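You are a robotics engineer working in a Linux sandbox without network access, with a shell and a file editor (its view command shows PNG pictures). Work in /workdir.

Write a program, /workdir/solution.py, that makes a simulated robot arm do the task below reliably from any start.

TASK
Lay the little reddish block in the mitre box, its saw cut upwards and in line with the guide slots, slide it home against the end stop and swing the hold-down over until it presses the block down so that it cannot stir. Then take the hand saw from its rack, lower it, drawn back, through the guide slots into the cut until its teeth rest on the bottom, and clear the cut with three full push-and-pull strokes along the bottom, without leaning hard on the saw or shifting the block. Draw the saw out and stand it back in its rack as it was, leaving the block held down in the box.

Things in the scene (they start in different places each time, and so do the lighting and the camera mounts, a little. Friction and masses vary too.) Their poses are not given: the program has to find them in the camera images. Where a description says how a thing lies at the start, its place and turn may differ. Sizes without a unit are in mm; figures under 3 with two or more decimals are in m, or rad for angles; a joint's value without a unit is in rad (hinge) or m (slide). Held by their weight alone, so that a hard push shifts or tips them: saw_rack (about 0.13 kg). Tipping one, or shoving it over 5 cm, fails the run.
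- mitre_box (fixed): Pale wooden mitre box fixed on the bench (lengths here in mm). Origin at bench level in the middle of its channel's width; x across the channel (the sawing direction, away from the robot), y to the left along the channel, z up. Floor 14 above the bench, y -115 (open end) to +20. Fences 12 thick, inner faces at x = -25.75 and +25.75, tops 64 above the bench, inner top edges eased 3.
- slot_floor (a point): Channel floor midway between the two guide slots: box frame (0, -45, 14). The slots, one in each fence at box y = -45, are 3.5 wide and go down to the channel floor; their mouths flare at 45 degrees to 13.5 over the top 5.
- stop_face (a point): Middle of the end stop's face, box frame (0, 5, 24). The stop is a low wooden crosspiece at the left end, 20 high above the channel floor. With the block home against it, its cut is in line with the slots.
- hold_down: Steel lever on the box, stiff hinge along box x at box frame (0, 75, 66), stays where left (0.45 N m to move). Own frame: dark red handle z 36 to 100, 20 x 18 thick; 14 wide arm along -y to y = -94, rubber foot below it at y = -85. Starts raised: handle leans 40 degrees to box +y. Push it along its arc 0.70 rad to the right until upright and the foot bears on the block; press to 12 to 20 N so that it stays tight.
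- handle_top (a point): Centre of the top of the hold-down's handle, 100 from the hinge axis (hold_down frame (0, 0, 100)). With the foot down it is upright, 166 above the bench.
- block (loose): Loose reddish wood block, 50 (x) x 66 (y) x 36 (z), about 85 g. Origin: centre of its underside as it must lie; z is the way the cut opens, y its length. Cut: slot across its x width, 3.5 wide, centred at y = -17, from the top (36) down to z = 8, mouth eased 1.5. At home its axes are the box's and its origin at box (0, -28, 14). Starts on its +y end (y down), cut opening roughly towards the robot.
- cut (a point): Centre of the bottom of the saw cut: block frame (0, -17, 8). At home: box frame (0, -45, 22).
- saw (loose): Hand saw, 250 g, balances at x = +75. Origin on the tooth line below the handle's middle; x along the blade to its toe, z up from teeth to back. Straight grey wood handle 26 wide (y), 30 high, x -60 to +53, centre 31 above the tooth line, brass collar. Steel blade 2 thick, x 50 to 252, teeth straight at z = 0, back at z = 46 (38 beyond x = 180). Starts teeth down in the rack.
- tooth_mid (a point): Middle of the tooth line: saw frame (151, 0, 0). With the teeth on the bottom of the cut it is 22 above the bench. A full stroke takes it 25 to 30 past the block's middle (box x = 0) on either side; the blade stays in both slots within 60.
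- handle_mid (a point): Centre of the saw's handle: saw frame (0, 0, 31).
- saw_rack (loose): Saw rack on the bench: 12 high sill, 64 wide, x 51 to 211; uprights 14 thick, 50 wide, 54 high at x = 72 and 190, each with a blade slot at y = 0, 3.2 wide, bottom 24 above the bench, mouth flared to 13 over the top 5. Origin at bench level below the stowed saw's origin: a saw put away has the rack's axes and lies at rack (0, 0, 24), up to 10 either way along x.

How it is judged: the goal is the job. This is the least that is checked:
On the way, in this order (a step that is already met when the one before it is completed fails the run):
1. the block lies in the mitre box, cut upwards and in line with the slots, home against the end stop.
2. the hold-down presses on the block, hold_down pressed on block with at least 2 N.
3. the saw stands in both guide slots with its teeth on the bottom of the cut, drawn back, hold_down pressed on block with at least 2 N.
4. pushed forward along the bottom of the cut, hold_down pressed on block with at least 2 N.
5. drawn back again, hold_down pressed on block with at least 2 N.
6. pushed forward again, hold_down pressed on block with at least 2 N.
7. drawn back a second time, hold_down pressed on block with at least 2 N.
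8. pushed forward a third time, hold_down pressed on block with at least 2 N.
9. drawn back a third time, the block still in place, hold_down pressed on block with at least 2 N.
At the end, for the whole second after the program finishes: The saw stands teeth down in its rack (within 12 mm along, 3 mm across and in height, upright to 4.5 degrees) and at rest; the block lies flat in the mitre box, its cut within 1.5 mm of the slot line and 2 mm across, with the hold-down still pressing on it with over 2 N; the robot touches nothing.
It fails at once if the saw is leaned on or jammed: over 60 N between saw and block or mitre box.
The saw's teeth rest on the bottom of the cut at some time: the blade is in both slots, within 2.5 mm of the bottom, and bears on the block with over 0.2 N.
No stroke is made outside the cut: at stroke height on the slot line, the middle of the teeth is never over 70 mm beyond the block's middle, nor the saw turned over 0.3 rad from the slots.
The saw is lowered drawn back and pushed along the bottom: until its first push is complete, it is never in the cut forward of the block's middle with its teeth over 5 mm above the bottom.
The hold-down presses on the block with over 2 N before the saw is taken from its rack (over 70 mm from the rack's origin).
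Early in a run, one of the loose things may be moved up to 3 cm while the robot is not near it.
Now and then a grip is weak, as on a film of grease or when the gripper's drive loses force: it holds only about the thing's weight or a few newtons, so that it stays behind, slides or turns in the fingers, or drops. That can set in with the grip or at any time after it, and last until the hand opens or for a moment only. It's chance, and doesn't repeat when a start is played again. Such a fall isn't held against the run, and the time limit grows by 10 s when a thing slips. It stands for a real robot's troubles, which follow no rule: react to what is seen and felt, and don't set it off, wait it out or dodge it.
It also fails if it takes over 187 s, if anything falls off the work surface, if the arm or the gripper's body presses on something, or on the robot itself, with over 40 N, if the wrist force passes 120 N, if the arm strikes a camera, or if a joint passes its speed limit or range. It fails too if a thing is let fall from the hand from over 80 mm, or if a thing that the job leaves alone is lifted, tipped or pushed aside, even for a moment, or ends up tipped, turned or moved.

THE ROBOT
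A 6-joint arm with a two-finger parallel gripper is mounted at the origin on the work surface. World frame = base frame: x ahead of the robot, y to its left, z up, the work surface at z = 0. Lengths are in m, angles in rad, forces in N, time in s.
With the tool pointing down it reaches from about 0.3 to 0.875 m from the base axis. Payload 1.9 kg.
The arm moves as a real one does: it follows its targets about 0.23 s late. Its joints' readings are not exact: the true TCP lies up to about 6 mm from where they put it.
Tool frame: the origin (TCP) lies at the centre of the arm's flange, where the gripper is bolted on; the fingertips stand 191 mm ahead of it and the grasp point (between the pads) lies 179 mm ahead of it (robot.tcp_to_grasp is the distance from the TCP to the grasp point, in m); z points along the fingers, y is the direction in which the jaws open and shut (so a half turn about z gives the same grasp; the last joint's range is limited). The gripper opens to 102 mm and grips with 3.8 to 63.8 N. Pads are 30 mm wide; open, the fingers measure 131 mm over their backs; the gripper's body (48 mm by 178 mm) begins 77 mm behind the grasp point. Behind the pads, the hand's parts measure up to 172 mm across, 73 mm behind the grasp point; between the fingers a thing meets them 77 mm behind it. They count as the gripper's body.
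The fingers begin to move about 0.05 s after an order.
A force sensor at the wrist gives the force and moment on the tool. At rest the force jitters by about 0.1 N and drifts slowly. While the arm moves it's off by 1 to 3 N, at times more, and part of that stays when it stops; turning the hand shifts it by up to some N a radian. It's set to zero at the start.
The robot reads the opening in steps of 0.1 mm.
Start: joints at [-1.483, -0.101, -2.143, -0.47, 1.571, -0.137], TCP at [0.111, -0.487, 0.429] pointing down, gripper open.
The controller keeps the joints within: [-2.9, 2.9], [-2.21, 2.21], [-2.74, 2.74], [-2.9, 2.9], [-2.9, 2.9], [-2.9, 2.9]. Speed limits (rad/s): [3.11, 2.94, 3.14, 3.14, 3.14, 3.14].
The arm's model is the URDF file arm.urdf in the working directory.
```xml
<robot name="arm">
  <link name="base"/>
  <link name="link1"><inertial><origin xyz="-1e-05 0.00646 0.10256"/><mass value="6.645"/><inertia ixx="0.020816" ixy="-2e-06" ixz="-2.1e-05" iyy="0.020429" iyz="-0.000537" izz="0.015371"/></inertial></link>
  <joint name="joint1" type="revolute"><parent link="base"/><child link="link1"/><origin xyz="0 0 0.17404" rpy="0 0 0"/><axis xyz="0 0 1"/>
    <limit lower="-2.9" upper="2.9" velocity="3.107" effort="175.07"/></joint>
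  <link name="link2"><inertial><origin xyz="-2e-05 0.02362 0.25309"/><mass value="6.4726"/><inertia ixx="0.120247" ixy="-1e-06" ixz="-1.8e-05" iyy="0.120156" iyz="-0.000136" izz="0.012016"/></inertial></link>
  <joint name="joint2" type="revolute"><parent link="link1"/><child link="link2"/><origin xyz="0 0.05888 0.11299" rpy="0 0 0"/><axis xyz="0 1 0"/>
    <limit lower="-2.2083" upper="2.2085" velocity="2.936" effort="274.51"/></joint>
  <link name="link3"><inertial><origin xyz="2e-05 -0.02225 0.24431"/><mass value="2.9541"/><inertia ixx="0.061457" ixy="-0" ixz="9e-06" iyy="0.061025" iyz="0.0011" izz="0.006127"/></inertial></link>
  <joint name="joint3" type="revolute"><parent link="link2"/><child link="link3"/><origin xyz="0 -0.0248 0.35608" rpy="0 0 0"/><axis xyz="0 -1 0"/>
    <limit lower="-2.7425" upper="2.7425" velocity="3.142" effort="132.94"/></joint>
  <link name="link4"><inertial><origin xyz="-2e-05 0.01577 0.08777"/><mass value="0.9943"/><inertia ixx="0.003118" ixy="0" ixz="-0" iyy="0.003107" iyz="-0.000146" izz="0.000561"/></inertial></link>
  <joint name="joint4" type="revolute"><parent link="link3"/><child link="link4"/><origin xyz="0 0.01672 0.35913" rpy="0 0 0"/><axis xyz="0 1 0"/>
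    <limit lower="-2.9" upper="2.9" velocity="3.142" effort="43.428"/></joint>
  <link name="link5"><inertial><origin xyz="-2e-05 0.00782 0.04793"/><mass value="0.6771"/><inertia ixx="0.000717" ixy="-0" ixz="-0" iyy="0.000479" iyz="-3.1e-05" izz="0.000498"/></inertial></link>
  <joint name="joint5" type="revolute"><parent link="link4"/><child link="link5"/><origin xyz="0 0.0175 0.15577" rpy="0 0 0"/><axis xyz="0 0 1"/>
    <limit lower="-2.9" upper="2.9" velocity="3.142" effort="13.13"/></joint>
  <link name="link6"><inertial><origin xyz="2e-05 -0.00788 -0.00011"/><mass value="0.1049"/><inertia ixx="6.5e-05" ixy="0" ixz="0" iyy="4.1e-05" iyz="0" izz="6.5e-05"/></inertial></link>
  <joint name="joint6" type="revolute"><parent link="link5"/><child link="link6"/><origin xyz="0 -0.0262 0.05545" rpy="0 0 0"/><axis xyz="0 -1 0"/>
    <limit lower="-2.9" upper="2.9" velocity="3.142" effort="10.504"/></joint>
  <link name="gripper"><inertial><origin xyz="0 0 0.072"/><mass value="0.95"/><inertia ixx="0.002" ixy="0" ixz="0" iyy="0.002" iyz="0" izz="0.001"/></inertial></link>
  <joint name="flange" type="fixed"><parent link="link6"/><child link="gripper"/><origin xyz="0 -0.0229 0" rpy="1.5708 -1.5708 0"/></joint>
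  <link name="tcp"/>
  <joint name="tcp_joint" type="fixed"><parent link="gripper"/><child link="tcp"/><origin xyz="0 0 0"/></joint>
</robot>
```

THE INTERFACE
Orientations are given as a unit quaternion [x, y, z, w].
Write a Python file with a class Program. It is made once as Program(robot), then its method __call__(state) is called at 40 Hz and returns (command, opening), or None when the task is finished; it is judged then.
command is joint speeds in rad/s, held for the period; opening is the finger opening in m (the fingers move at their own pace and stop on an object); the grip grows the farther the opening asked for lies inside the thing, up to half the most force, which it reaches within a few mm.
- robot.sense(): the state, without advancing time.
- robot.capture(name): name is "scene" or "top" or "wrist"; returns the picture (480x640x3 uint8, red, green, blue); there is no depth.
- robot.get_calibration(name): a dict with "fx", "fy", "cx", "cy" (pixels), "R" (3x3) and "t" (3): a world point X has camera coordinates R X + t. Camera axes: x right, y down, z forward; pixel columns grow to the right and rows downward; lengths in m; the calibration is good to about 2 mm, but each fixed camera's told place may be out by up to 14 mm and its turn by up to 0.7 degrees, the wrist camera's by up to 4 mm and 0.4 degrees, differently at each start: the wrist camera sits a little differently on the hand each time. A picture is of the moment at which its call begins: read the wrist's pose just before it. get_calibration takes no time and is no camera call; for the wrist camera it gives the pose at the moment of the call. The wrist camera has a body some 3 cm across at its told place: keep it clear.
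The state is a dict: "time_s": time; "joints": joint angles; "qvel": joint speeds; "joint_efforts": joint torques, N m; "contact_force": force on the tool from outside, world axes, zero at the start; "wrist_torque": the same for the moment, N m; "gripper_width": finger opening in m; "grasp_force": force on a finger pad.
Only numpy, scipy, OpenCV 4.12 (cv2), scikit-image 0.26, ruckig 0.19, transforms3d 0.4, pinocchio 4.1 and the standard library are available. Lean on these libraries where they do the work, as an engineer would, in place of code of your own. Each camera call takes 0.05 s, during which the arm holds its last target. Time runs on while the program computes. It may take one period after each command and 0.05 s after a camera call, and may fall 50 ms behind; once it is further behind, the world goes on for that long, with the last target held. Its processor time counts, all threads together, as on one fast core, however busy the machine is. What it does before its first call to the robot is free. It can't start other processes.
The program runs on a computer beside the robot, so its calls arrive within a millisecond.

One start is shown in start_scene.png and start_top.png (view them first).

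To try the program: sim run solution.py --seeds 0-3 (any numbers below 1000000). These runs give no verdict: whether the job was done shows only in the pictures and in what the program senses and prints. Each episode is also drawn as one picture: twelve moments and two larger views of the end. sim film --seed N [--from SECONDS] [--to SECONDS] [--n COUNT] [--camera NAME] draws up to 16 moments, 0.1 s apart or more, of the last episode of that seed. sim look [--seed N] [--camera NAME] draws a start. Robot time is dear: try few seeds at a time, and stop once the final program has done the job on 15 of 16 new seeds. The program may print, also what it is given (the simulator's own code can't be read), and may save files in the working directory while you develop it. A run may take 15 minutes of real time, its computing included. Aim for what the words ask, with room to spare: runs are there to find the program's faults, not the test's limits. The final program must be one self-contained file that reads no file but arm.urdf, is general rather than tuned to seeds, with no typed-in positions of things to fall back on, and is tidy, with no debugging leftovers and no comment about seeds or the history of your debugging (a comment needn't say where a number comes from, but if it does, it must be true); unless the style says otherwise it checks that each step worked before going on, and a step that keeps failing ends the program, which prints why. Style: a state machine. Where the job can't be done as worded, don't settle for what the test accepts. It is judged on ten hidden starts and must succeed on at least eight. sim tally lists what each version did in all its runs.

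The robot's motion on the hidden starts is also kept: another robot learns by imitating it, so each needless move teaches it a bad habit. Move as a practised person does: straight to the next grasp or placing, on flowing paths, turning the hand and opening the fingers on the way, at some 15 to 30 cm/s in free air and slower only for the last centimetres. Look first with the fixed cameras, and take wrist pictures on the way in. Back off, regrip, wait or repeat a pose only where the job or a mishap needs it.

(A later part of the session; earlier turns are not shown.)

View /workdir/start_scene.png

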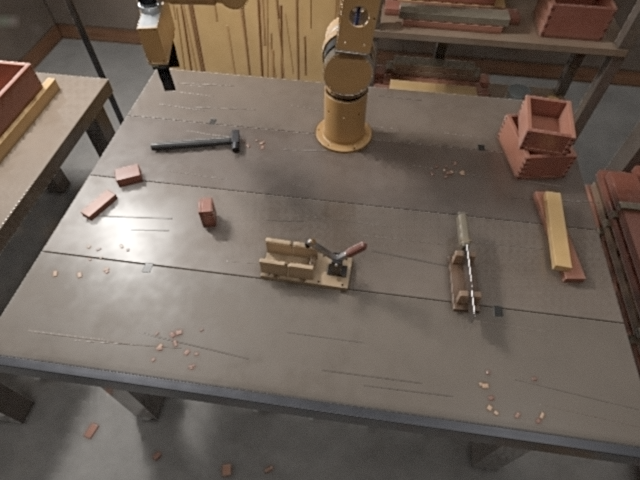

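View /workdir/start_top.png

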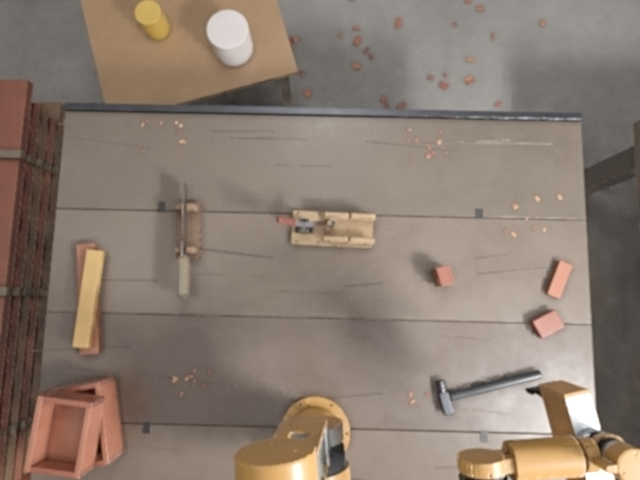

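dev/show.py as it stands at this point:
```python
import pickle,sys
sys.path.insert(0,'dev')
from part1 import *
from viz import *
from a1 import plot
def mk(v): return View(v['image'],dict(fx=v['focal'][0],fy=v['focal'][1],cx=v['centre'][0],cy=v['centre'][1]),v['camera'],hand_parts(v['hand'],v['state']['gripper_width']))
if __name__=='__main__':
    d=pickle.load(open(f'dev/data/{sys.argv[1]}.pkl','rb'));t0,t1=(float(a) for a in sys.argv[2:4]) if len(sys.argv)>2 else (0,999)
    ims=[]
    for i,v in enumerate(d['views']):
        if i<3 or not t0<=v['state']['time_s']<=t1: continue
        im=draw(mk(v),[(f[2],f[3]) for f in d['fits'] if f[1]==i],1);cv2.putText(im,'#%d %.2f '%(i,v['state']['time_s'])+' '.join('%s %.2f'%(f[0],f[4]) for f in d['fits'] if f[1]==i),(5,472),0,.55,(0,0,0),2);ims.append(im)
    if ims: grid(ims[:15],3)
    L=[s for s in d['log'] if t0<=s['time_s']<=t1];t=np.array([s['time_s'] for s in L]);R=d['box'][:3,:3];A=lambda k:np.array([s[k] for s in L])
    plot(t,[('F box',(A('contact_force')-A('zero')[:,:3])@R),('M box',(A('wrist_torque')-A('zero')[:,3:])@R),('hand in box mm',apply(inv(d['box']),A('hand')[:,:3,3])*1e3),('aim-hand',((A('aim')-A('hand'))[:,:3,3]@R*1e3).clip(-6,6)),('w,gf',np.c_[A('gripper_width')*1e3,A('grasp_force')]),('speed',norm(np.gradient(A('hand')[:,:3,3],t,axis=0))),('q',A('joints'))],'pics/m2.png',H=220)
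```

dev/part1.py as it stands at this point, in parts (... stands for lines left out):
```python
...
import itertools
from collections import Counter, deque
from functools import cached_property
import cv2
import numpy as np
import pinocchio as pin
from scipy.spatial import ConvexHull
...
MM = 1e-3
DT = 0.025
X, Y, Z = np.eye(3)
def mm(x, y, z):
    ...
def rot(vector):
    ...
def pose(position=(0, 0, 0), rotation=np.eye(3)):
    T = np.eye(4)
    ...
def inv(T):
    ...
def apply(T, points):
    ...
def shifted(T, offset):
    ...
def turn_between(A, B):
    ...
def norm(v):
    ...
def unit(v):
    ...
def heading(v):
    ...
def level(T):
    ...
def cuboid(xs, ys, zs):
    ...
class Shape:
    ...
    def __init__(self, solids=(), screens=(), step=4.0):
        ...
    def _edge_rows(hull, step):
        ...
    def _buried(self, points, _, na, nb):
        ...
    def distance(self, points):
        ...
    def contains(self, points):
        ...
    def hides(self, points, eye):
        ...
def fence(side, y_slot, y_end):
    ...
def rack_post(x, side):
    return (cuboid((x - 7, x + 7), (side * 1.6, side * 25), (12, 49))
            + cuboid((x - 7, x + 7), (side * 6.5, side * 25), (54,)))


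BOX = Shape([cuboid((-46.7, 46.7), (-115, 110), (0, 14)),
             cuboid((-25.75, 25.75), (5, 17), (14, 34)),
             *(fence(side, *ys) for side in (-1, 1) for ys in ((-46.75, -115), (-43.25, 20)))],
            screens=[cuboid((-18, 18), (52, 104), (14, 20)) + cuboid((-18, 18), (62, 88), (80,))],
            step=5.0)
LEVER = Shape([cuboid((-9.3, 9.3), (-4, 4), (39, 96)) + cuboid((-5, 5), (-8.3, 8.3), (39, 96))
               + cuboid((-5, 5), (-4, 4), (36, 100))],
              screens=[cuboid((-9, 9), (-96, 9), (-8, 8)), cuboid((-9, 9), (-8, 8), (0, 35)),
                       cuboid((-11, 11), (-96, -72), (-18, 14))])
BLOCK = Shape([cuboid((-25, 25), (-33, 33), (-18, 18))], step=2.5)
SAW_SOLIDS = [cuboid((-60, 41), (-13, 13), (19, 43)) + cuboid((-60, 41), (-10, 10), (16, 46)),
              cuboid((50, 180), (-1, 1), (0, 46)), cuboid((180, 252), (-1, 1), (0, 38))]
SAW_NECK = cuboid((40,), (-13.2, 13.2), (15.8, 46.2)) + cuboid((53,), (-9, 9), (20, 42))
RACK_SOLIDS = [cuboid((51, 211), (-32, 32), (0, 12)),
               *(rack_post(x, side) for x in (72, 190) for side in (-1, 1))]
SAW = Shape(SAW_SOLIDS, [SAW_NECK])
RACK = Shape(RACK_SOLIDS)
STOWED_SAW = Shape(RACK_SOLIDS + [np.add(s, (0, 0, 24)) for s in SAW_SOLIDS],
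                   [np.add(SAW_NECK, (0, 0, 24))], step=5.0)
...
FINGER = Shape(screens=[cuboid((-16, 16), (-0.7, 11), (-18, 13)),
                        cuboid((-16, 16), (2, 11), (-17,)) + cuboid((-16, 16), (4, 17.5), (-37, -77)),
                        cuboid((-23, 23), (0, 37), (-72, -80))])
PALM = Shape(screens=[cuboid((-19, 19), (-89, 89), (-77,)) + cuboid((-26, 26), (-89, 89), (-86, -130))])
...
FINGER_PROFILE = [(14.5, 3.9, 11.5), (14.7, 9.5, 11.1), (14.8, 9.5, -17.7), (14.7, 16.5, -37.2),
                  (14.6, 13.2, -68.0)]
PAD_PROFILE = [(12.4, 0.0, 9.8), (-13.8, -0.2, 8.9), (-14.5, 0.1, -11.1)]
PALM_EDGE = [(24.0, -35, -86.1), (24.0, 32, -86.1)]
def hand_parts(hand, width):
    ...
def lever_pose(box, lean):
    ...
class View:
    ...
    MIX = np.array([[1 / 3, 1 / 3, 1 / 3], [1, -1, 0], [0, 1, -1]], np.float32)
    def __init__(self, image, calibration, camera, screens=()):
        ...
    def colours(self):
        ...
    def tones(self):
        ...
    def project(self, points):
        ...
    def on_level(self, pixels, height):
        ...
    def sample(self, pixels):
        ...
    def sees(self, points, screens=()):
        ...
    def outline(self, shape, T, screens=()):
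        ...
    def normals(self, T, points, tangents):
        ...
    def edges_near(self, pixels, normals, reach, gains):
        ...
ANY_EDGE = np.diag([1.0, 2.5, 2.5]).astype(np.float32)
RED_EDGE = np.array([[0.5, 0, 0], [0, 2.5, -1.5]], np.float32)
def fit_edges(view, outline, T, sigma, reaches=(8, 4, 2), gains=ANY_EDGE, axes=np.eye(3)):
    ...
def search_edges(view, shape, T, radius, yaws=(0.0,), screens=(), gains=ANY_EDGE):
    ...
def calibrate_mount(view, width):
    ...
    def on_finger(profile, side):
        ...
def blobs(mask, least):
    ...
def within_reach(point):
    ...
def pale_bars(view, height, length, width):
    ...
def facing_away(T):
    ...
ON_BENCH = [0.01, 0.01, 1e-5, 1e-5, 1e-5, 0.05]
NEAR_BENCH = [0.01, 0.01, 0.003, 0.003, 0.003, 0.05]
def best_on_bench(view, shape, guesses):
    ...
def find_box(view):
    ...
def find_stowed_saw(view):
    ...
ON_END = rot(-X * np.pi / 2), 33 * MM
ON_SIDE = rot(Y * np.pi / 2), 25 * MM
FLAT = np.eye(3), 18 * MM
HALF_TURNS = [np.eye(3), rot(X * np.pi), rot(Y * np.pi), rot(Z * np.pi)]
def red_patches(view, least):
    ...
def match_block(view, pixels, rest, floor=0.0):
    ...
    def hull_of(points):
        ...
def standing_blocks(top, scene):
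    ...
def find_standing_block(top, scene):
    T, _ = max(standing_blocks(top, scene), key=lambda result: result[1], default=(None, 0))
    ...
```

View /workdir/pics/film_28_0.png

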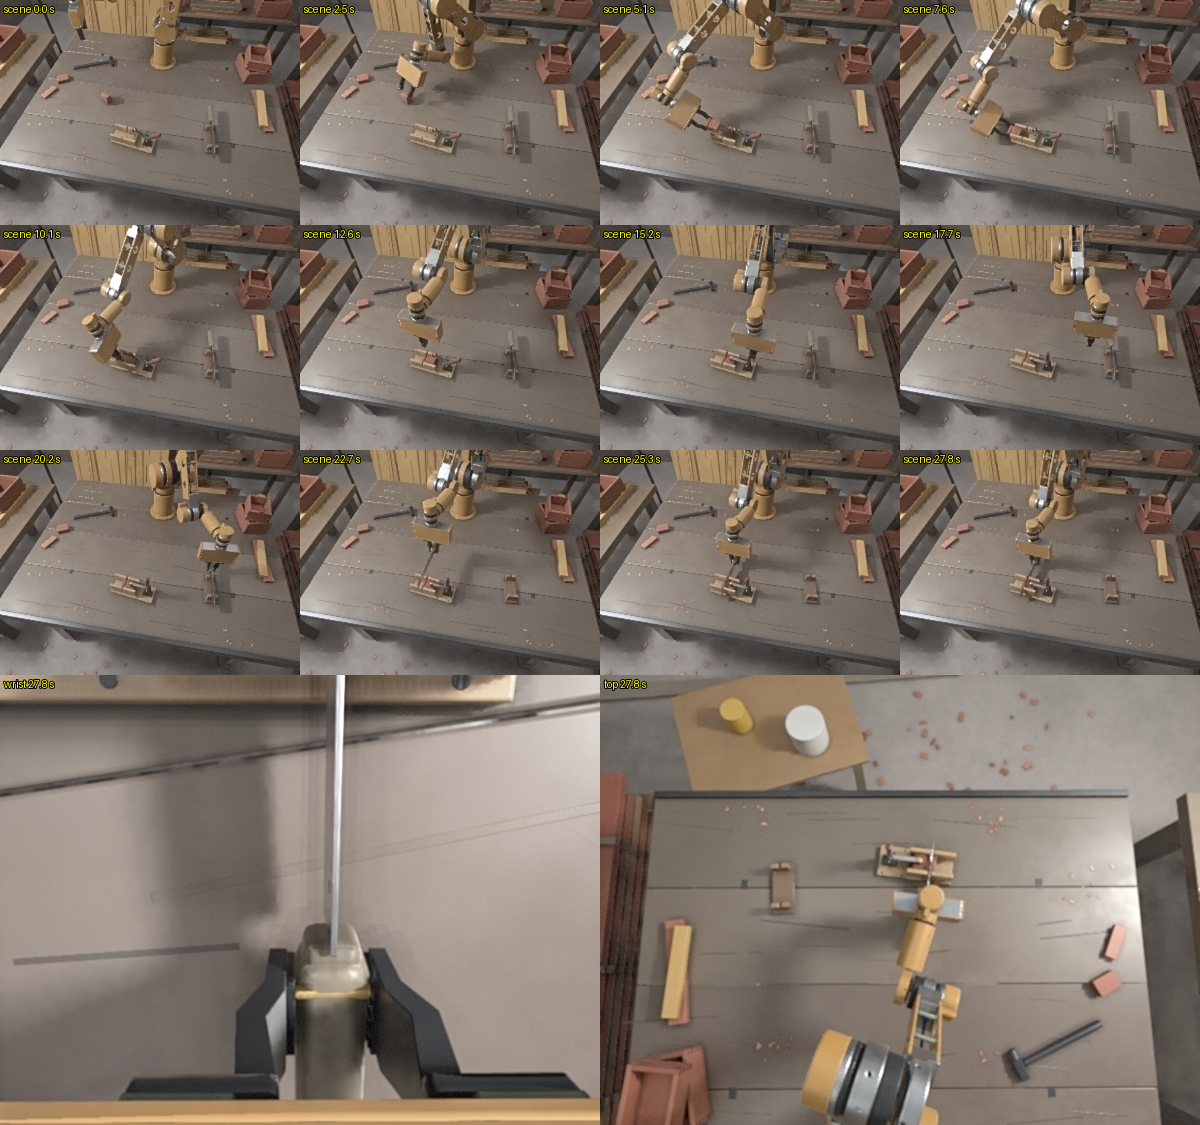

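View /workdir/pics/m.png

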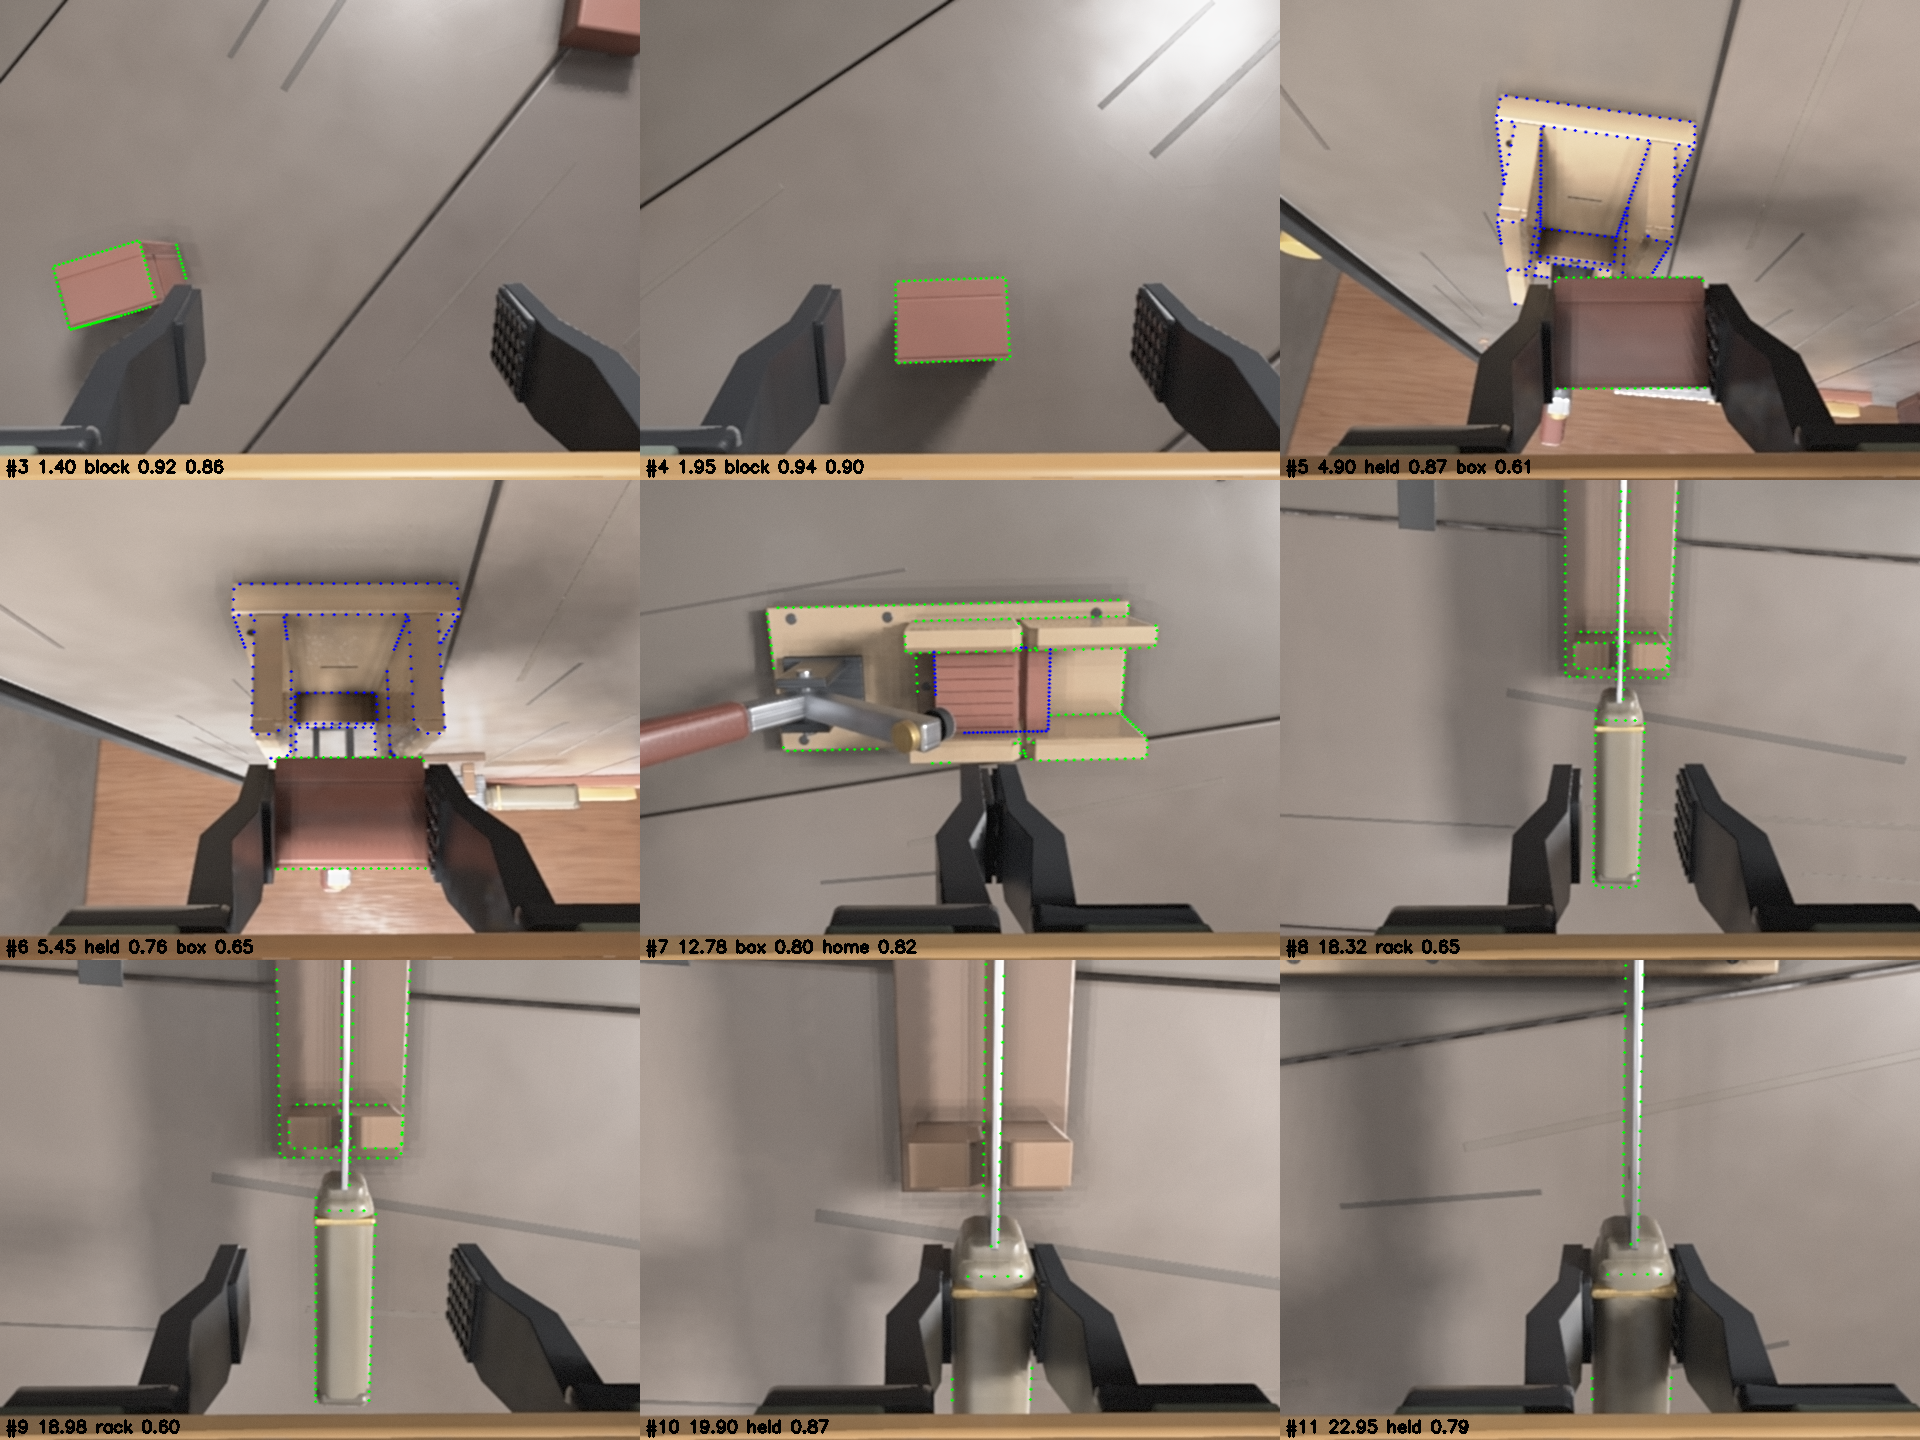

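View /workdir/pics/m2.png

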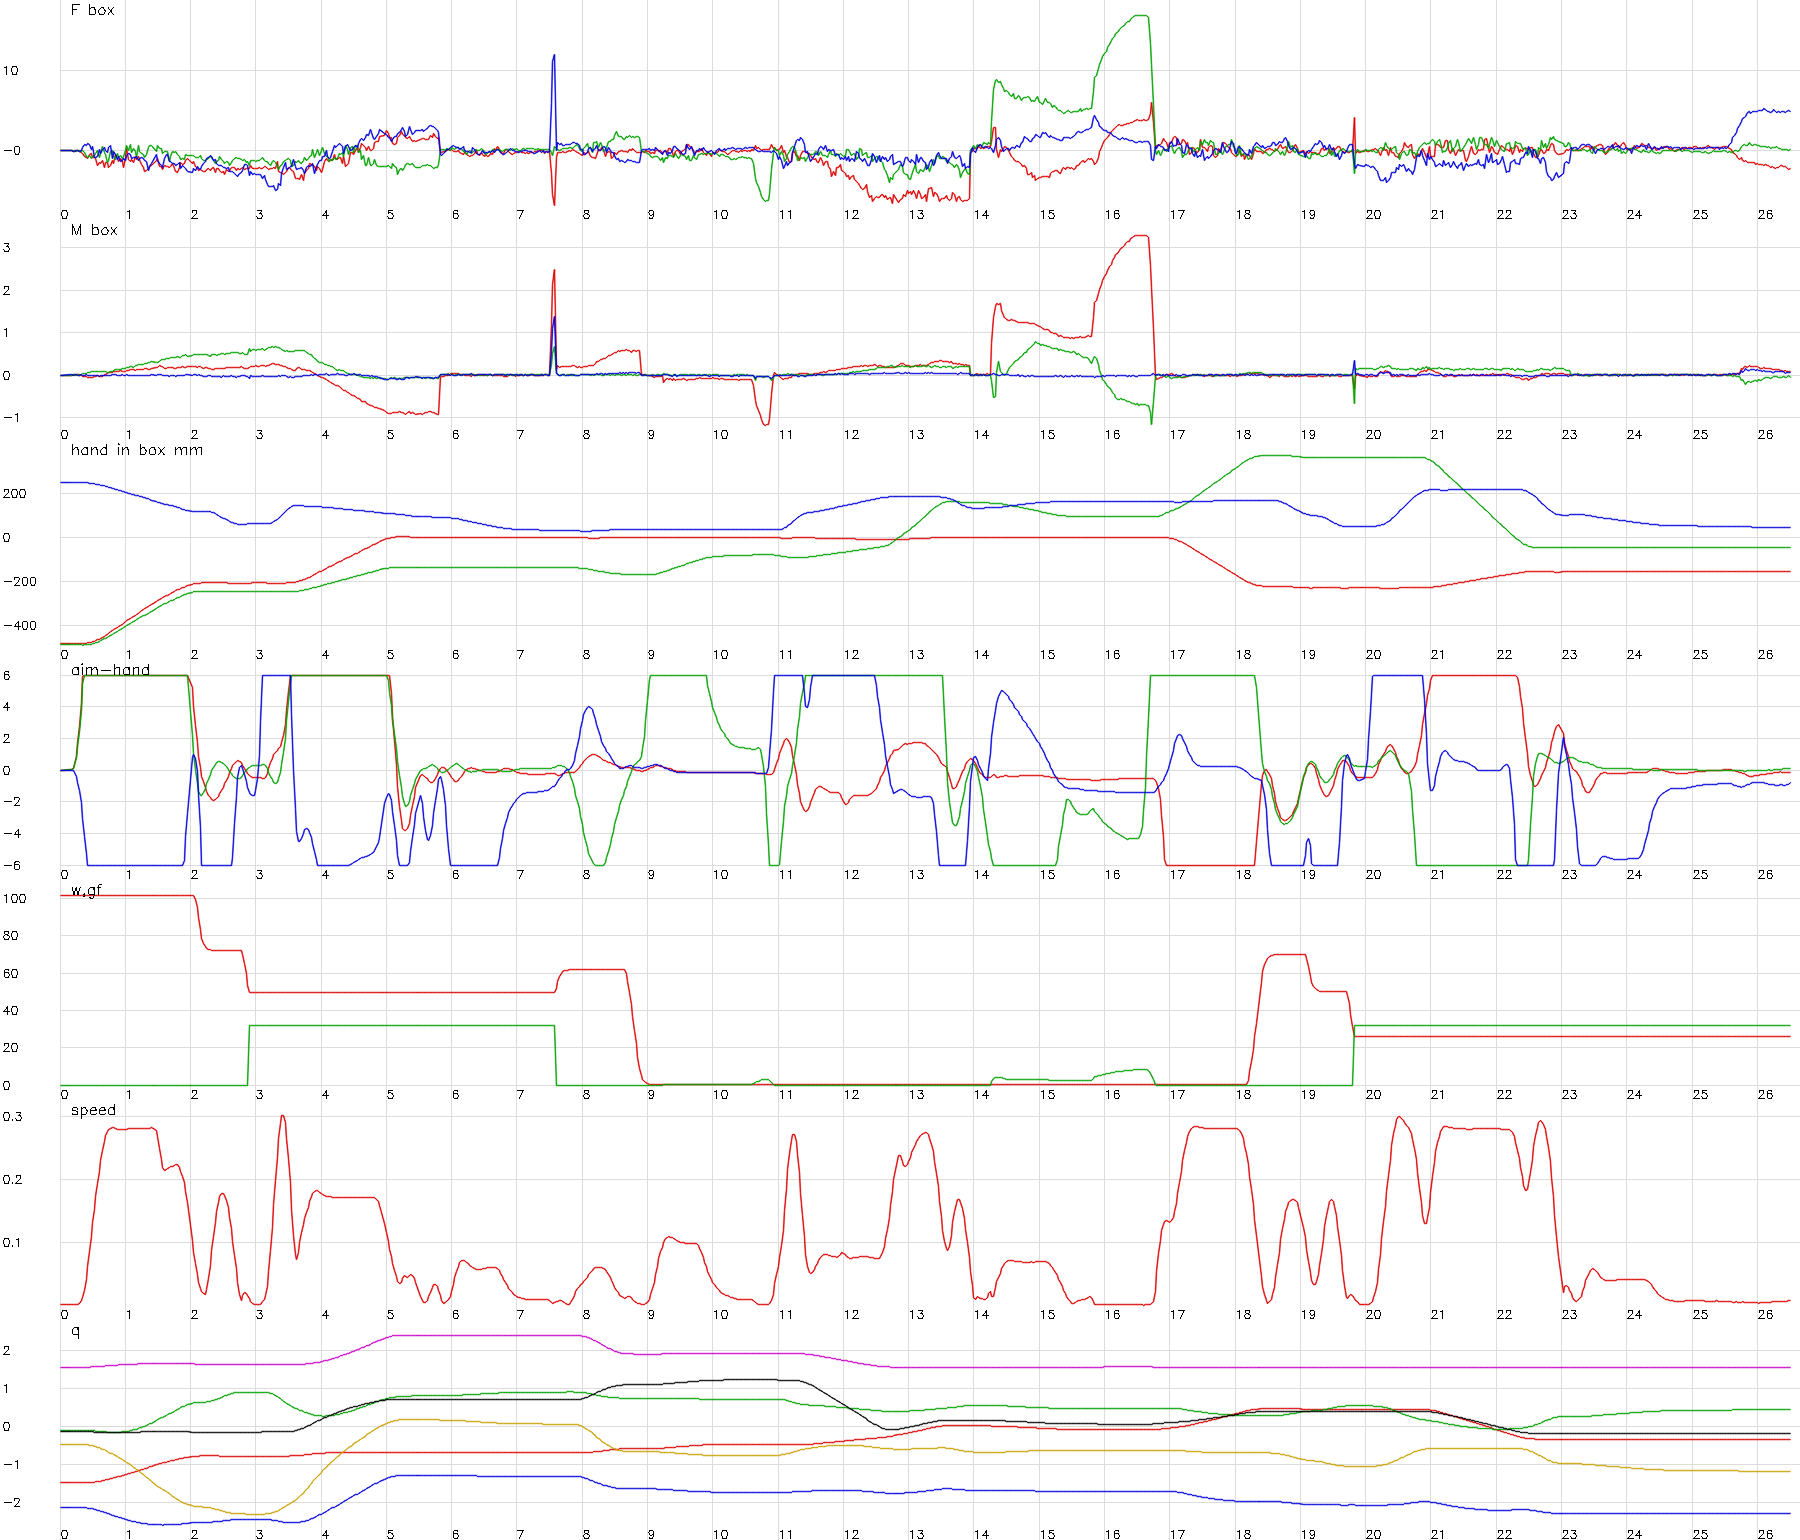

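```bash
cd /workdir; python3 - <<'E'
s=open('dev/part1.py').read()
s=s.replace('''SAW_SOLIDS = [cuboid((-60, 41), (-13, 13), (19, 43)) + cuboid((-60, 41), (-10, 10), (16, 46)),''','''SAW_SOLIDS = [cuboid((-60, 33), (-13, 13), (20, 42)) + cuboid((-60, 33), (-9, 9), (16, 46)),''')
s=s.replace('''cuboid((40,), (-13.2, 13.2), (15.8, 46.2)) + cuboid((53,), (-9, 9), (20, 42))''','''cuboid((34, 42), (-12, 12), (17, 45)) + cuboid((53,), (-9, 9), (20, 42))''')
open('dev/part1.py','w').write(s)
E
cat > dev/a6.py <<'E'
import sys;sys.path.insert(0,'dev')
from show import *
np.set_printoptions(precision=2,suppress=True,linewidth=170)
d=pickle.load(open('dev/data/r_0.pkl','rb'))
for s in d['log']:
    if 25.4<s['time_s']<25.95 or 7.4<s['time_s']<7.65: print('%.3f'%s['time_s'],apply(inv(d['box']),s['hand'][:3,3])*1e3,s['hand'][2,3]*1e3,s['contact_force']-s['zero'][:3])
print([s['hand'][2,3] for s in d['log'] if 19.7<s['time_s']<19.9])
ims=[]
for i in (8,9,10):
    v=mk(d['views'][i]);T0=pose(mm(458.8,318.6,-1),rot(Z*.0545))
    for sh,off in((STOWED_SAW,0),(RACK,0),(SAW,.024)):
        T=shifted(T0,Z*off);o=v.outline(sh,T,[(SAW,shifted(T0,Z*.024))]);T,q=fit_edges(v,o,T,NEAR_BENCH,(6,4,2,2));print(i,T[:3,3]*1e3-Z*off*1e3,q)
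        if sh is STOWED_SAW: ims.append(draw(v,[(o[0],T)],4)[500:1800,1060:1760])
grid(ims,3)
E
python3 dev/a6.py
```

View /workdir/pics/m.png

```text
7.425 [  -0.32 -136.3    34.14] 34.56642982779082 [-0.3   0.21 -0.21]
7.450 [  -0.33 -136.3    33.92] 34.3466482631611 [-0.13  0.21 -0.17]
7.475 [  -0.34 -136.29   33.7 ] 34.12580070932804 [-0.06  0.16 -0.23]
7.500 [  -0.36 -136.28   33.47] 33.900580991420306 [-0.07  0.11 -0.07]
7.525 [  -0.34 -136.3    33.33] 33.757704966843754 [-2.9   0.18  5.92]
7.550 [  -0.34 -136.33   33.26] 33.6886302887695 [-5.47  0.2  11.16]
7.575 [  -0.34 -136.36   33.23] 33.66298740093894 [-6.66  1.51 12.09]
7.600 [  -0.32 -136.44   33.06] 33.49196859195977 [-0.8   0.35  0.02]
7.625 [  -0.25 -136.49   32.96] 33.390809333934484 [-0.16  0.22  0.97]
25.425 [-153.49  -44.98   50.93] 51.39001708541446 [ 0.37 -0.12  0.16]
25.450 [-153.5   -44.98   50.78] 51.23976235766045 [ 0.4  -0.11  0.33]
25.475 [-153.51  -44.97   50.61] 51.075161454547796 [ 0.5  -0.05  0.28]
25.500 [-153.51  -44.97   50.46] 50.924917740060025 [ 0.45 -0.09  0.36]
25.525 [-153.52  -44.97   50.3 ] 50.76725232221613 [ 0.48 -0.23  0.31]
25.550 [-153.53  -44.97   50.15] 50.61081187572622 [ 0.37 -0.31  0.41]
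25.575 [-153.52  -44.97   50.  ] 50.467094239563885 [ 0.23 -0.17  0.72]
25.600 [-153.51  -44.98   49.87] 50.33858026890234 [ 0.05 -0.26  1.07]
25.625 [-153.47  -44.98   49.76] 50.228011718633724 [-0.24 -0.14  1.6 ]
25.650 [-153.44  -44.98   49.66] 50.12400329345382 [-0.35  0.03  1.91]
25.675 [-153.41  -44.99   49.55] 50.01156991749755 [-0.62  0.13  2.32]
25.700 [-153.39  -45.     49.42] 49.8881825344536 [-0.87  0.04  2.81]
25.725 [-153.37  -44.99   49.31] 49.77701842257101 [-1.13  0.18  3.18]
25.750 [-153.33  -44.98   49.21] 49.677899762030826 [-0.74  0.67  3.6 ]
25.775 [-153.29  -44.94   49.1 ] 49.56526313254769 [-1.08  0.75  4.03]
25.800 [-153.25  -44.9    49.  ] 49.46065499063385 [-1.24  0.94  4.15]
25.825 [-153.2   -44.89   48.9 ] 49.362422579237645 [-1.11  0.79  4.22]
25.850 [-153.16  -44.88   48.78] 49.247102946766596 [-1.45  0.81  4.84]
25.875 [-153.12  -44.88   48.68] 49.145662039561614 [-1.38  1.19  4.92]
25.900 [-153.11  -44.86   48.57] 49.03225484576404 [-1.32  0.97  4.68]
25.925 [-153.11  -44.85   48.46] 48.927139477911915 [-1.42  0.91  4.87]
[np.float64(0.05103081311069782), np.float64(0.0512902955815254), np.float64(0.05162460297200819), np.float64(0.05197214106232734), np.float64(0.052302228819999824), np.float64(0.05246131101715734), np.float64(0.05264669602924807)]
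8 [458.95 318.51  -2.01] 0.6508859541693143
8 [459.   317.52  -2.1 ] 0.7711833901097068
8 [460.8  318.84  -2.67] 0.680118645414894
9 [459.02 318.68  -1.59] 0.585973689909024
9 [459.02 317.48  -1.64] 0.7573180247827903
9 [460.53 318.97  -2.5 ] 0.8144854991658916
10 [458.66 318.02  -1.69] 0.7700565609007118
10 [459.12 318.65   0.06] 0.7549444466797113
10 [460.83 318.16  -0.97] 0.8197378595433537
```

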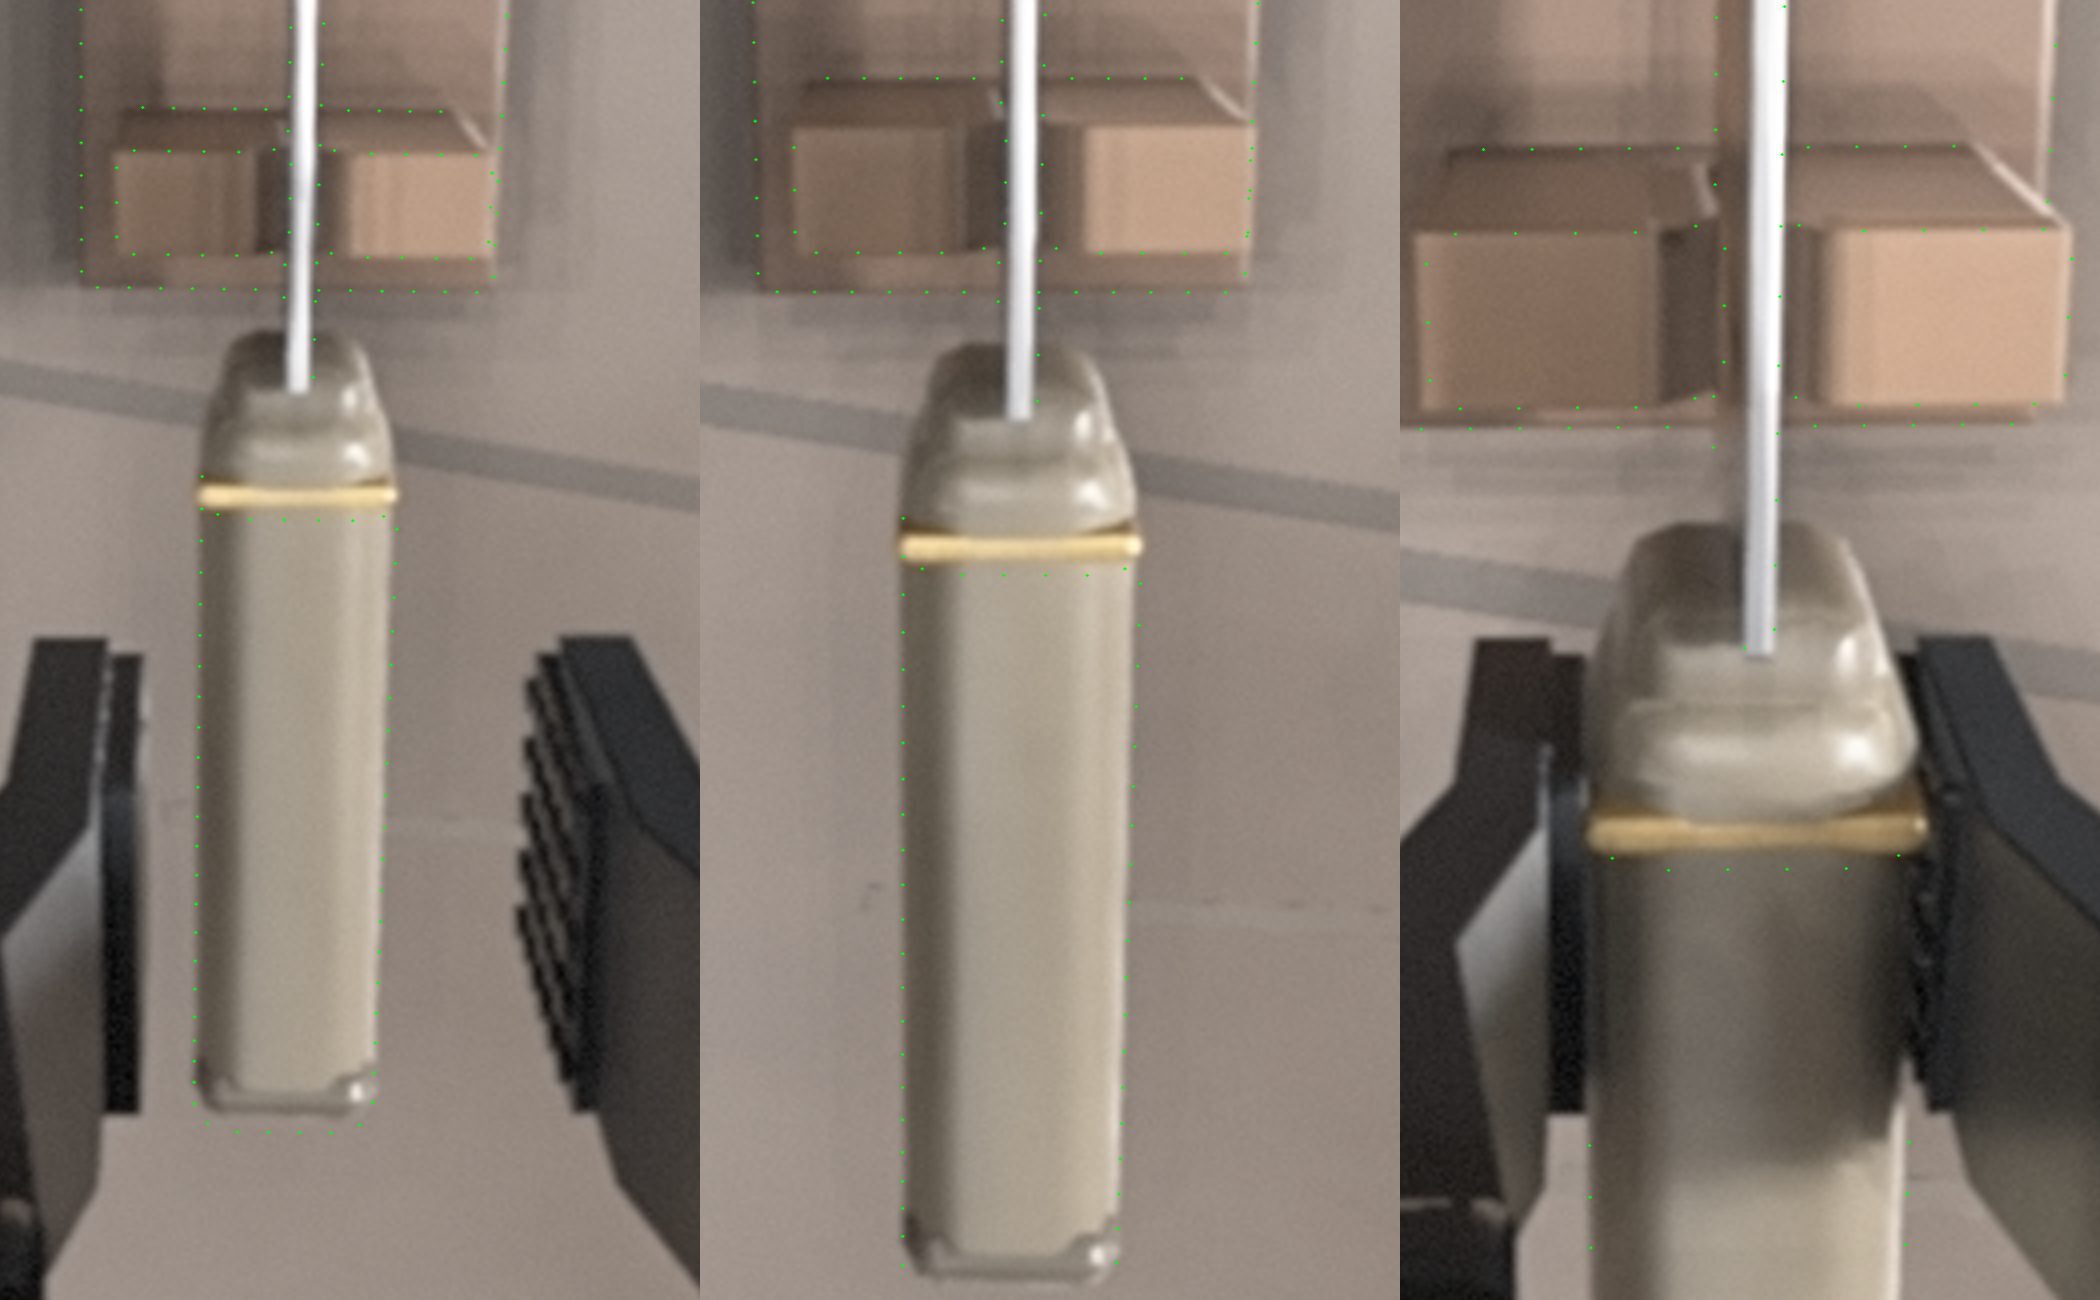

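```bash
cd /workdir; cat > dev/a7.py <<'E'
import sys;sys.path.insert(0,'dev')
from show import *
from scipy.signal import lfilter
from scipy.optimize import least_squares
np.set_printoptions(precision=2,suppress=True,linewidth=170)
L=pickle.load(open('dev/data/r_0.pkl','rb'))['log']
k=np.rint(np.array([s['time_s'] for s in L])/.025).astype(int);u=np.zeros((k[-1]+1,6))
for i in range(len(L)-1): u[k[i+1]]=L[i]['cmd']*.025
u=u.cumsum(0);q=np.array([s['joints'] for s in L])-L[0]['joints']
print('gaps',[(round(a*.025,2),b) for a,b in zip(k,np.diff(k)) if b>1])
def sim(x,u):
    a=np.polymul(np.polymul([1,-x[0]],[1,-x[6]]),[1,-2*x[1]*np.cos(x[2]),x[1]**2]);b=np.array([0,1,x[3],x[4],x[5]]);return lfilter(b*a.sum()/b.sum(),a,u)
M=[]
for j in range(6):
    R=least_squares(lambda x:(sim(x,u[:,j])[k]-q[:,j])*1e3,[.8,.8,.3,1,1,1,.5],loss='soft_l1',bounds=([0,0,0,-50,-50,-50,0],[.99,.99,2,50,50,50,.99]));M.append(R.x);print(j,R.x,R.fun.std())
for lead in (0,.05,.08,.11):
  for ramp in (.3,.45,.6):
    t=np.arange(0,3,.025);s=np.clip(t/ramp,0,1);v=3*s*s-2*s**3;v=v-np.r_[np.zeros(40),v[:-40]];p=v.cumsum()*.025*280;end=int((1+ramp)/.025)
    Y=np.array([sim(x,p+lead*v*280)-p[-1] for x in M[:4]])
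    print(lead,ramp,'over',Y.max(1),'at end',Y[:,end],'+0.1',Y[:,end+4],'+.25',Y[:,end+10])
E
python3 dev/a7.py
```

```text
gaps [(np.float64(0.0), np.int64(7)), (np.float64(1.4), np.int64(3)), (np.float64(1.95), np.int64(3)), (np.float64(4.9), np.int64(3)), (np.float64(5.45), np.int64(3)), (np.float64(12.78), np.int64(3)), (np.float64(18.32), np.int64(3)), (np.float64(18.98), np.int64(3)), (np.float64(19.9), np.int64(3)), (np.float64(22.95), np.int64(3))]
0 [  0.83   0.76   0.22  -4.14  17.07 -10.83   0.24] 1.0553627303844941
1 [  0.85   0.78   0.24 -14.13  50.   -30.36   0.  ] 1.12937218615976
2 [ 0.8   0.56  0.45 -2.78  5.2  -2.79  0.8 ] 0.7470829309418324
3 [ 0.78  0.82  1.07 14.48 15.5   1.63  0.78] 0.902545062404942
4 [ 0.82  0.67  2.   -7.64 50.   -8.56  0.7 ] 1.6357776272415152
5 [ 0.78  0.45  0.93 13.18  4.96 -4.38  0.78] 0.21867875735160805
0 0.3 over [-0. -0. -0. -0.] at end [-23.69 -23.84 -24.86 -25.58] +0.1 [-10.11 -10.21 -11.59 -12.51] +.25 [-2.67 -2.93 -3.51 -3.84]
0 0.45 over [-0. -0. -0. -0.] at end [-18.33 -18.49 -19.56 -20.25] +0.1 [-7.97 -8.13 -9.19 -9.88] +.25 [-2.17 -2.43 -2.78 -3.03]
0 0.6 over [-0. -0. -0. -0.] at end [-10.21 -10.4  -11.28 -11.84] +0.1 [-4.36 -4.57 -5.19 -5.61] +.25 [-1.25 -1.48 -1.56 -1.67]
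0.05 0.3 over [-0. -0. -0. -0.] at end [-13.97 -14.02 -15.43 -16.44] +0.1 [-5.03 -5.15 -6.55 -7.42] +.25 [-1.43 -1.74 -1.96 -2.11]
0.05 0.45 over [-0. -0. -0. -0.] at end [-10.85 -10.97 -12.2  -12.99] +0.1 [-4.08 -4.27 -5.22 -5.83] +.25 [-1.18 -1.45 -1.55 -1.66]
0.05 0.6 over [-0. -0. -0. -0.] at end [-5.73 -5.92 -6.74 -7.29] +0.1 [-2.24 -2.47 -2.91 -3.23] +.25 [-0.71 -0.94 -0.87 -0.91]
0.08 0.3 over [-0. -0. -0. -0.] at end [ -8.14  -8.13  -9.77 -10.95] +0.1 [-1.98 -2.12 -3.53 -4.36] +.25 [-0.68 -1.02 -1.03 -1.08]
0.08 0.45 over [-0. -0. -0. -0.] at end [-6.37 -6.47 -7.79 -8.63] +0.1 [-1.75 -1.95 -2.84 -3.41] +.25 [-0.58 -0.87 -0.81 -0.84]
0.08 0.6 over [-0. -0. -0. -0.] at end [-3.04 -3.23 -4.03 -4.56] +0.1 [-0.96 -1.2  -1.55 -1.81] +.25 [-0.39 -0.61 -0.45 -0.45]
0.11 0.3 over [1.07 0.92 0.   0.05] at end [-2.31 -2.24 -4.12 -5.47] +0.1 [ 1.07  0.92 -0.5  -1.3 ] +.25 [ 0.07 -0.3  -0.1  -0.04]
0.11 0.45 over [0.59 0.37 0.   0.04] at end [-1.88 -1.96 -3.37 -4.27] +0.1 [ 0.59  0.37 -0.46 -0.98] +.25 [ 0.02 -0.28 -0.07 -0.02]
0.11 0.6 over [0.33 0.09 0.   0.03] at end [-0.35 -0.54 -1.31 -1.83] +0.1 [ 0.31  0.06 -0.19 -0.38] +.25 [-0.07 -0.28 -0.03  0.02]
```

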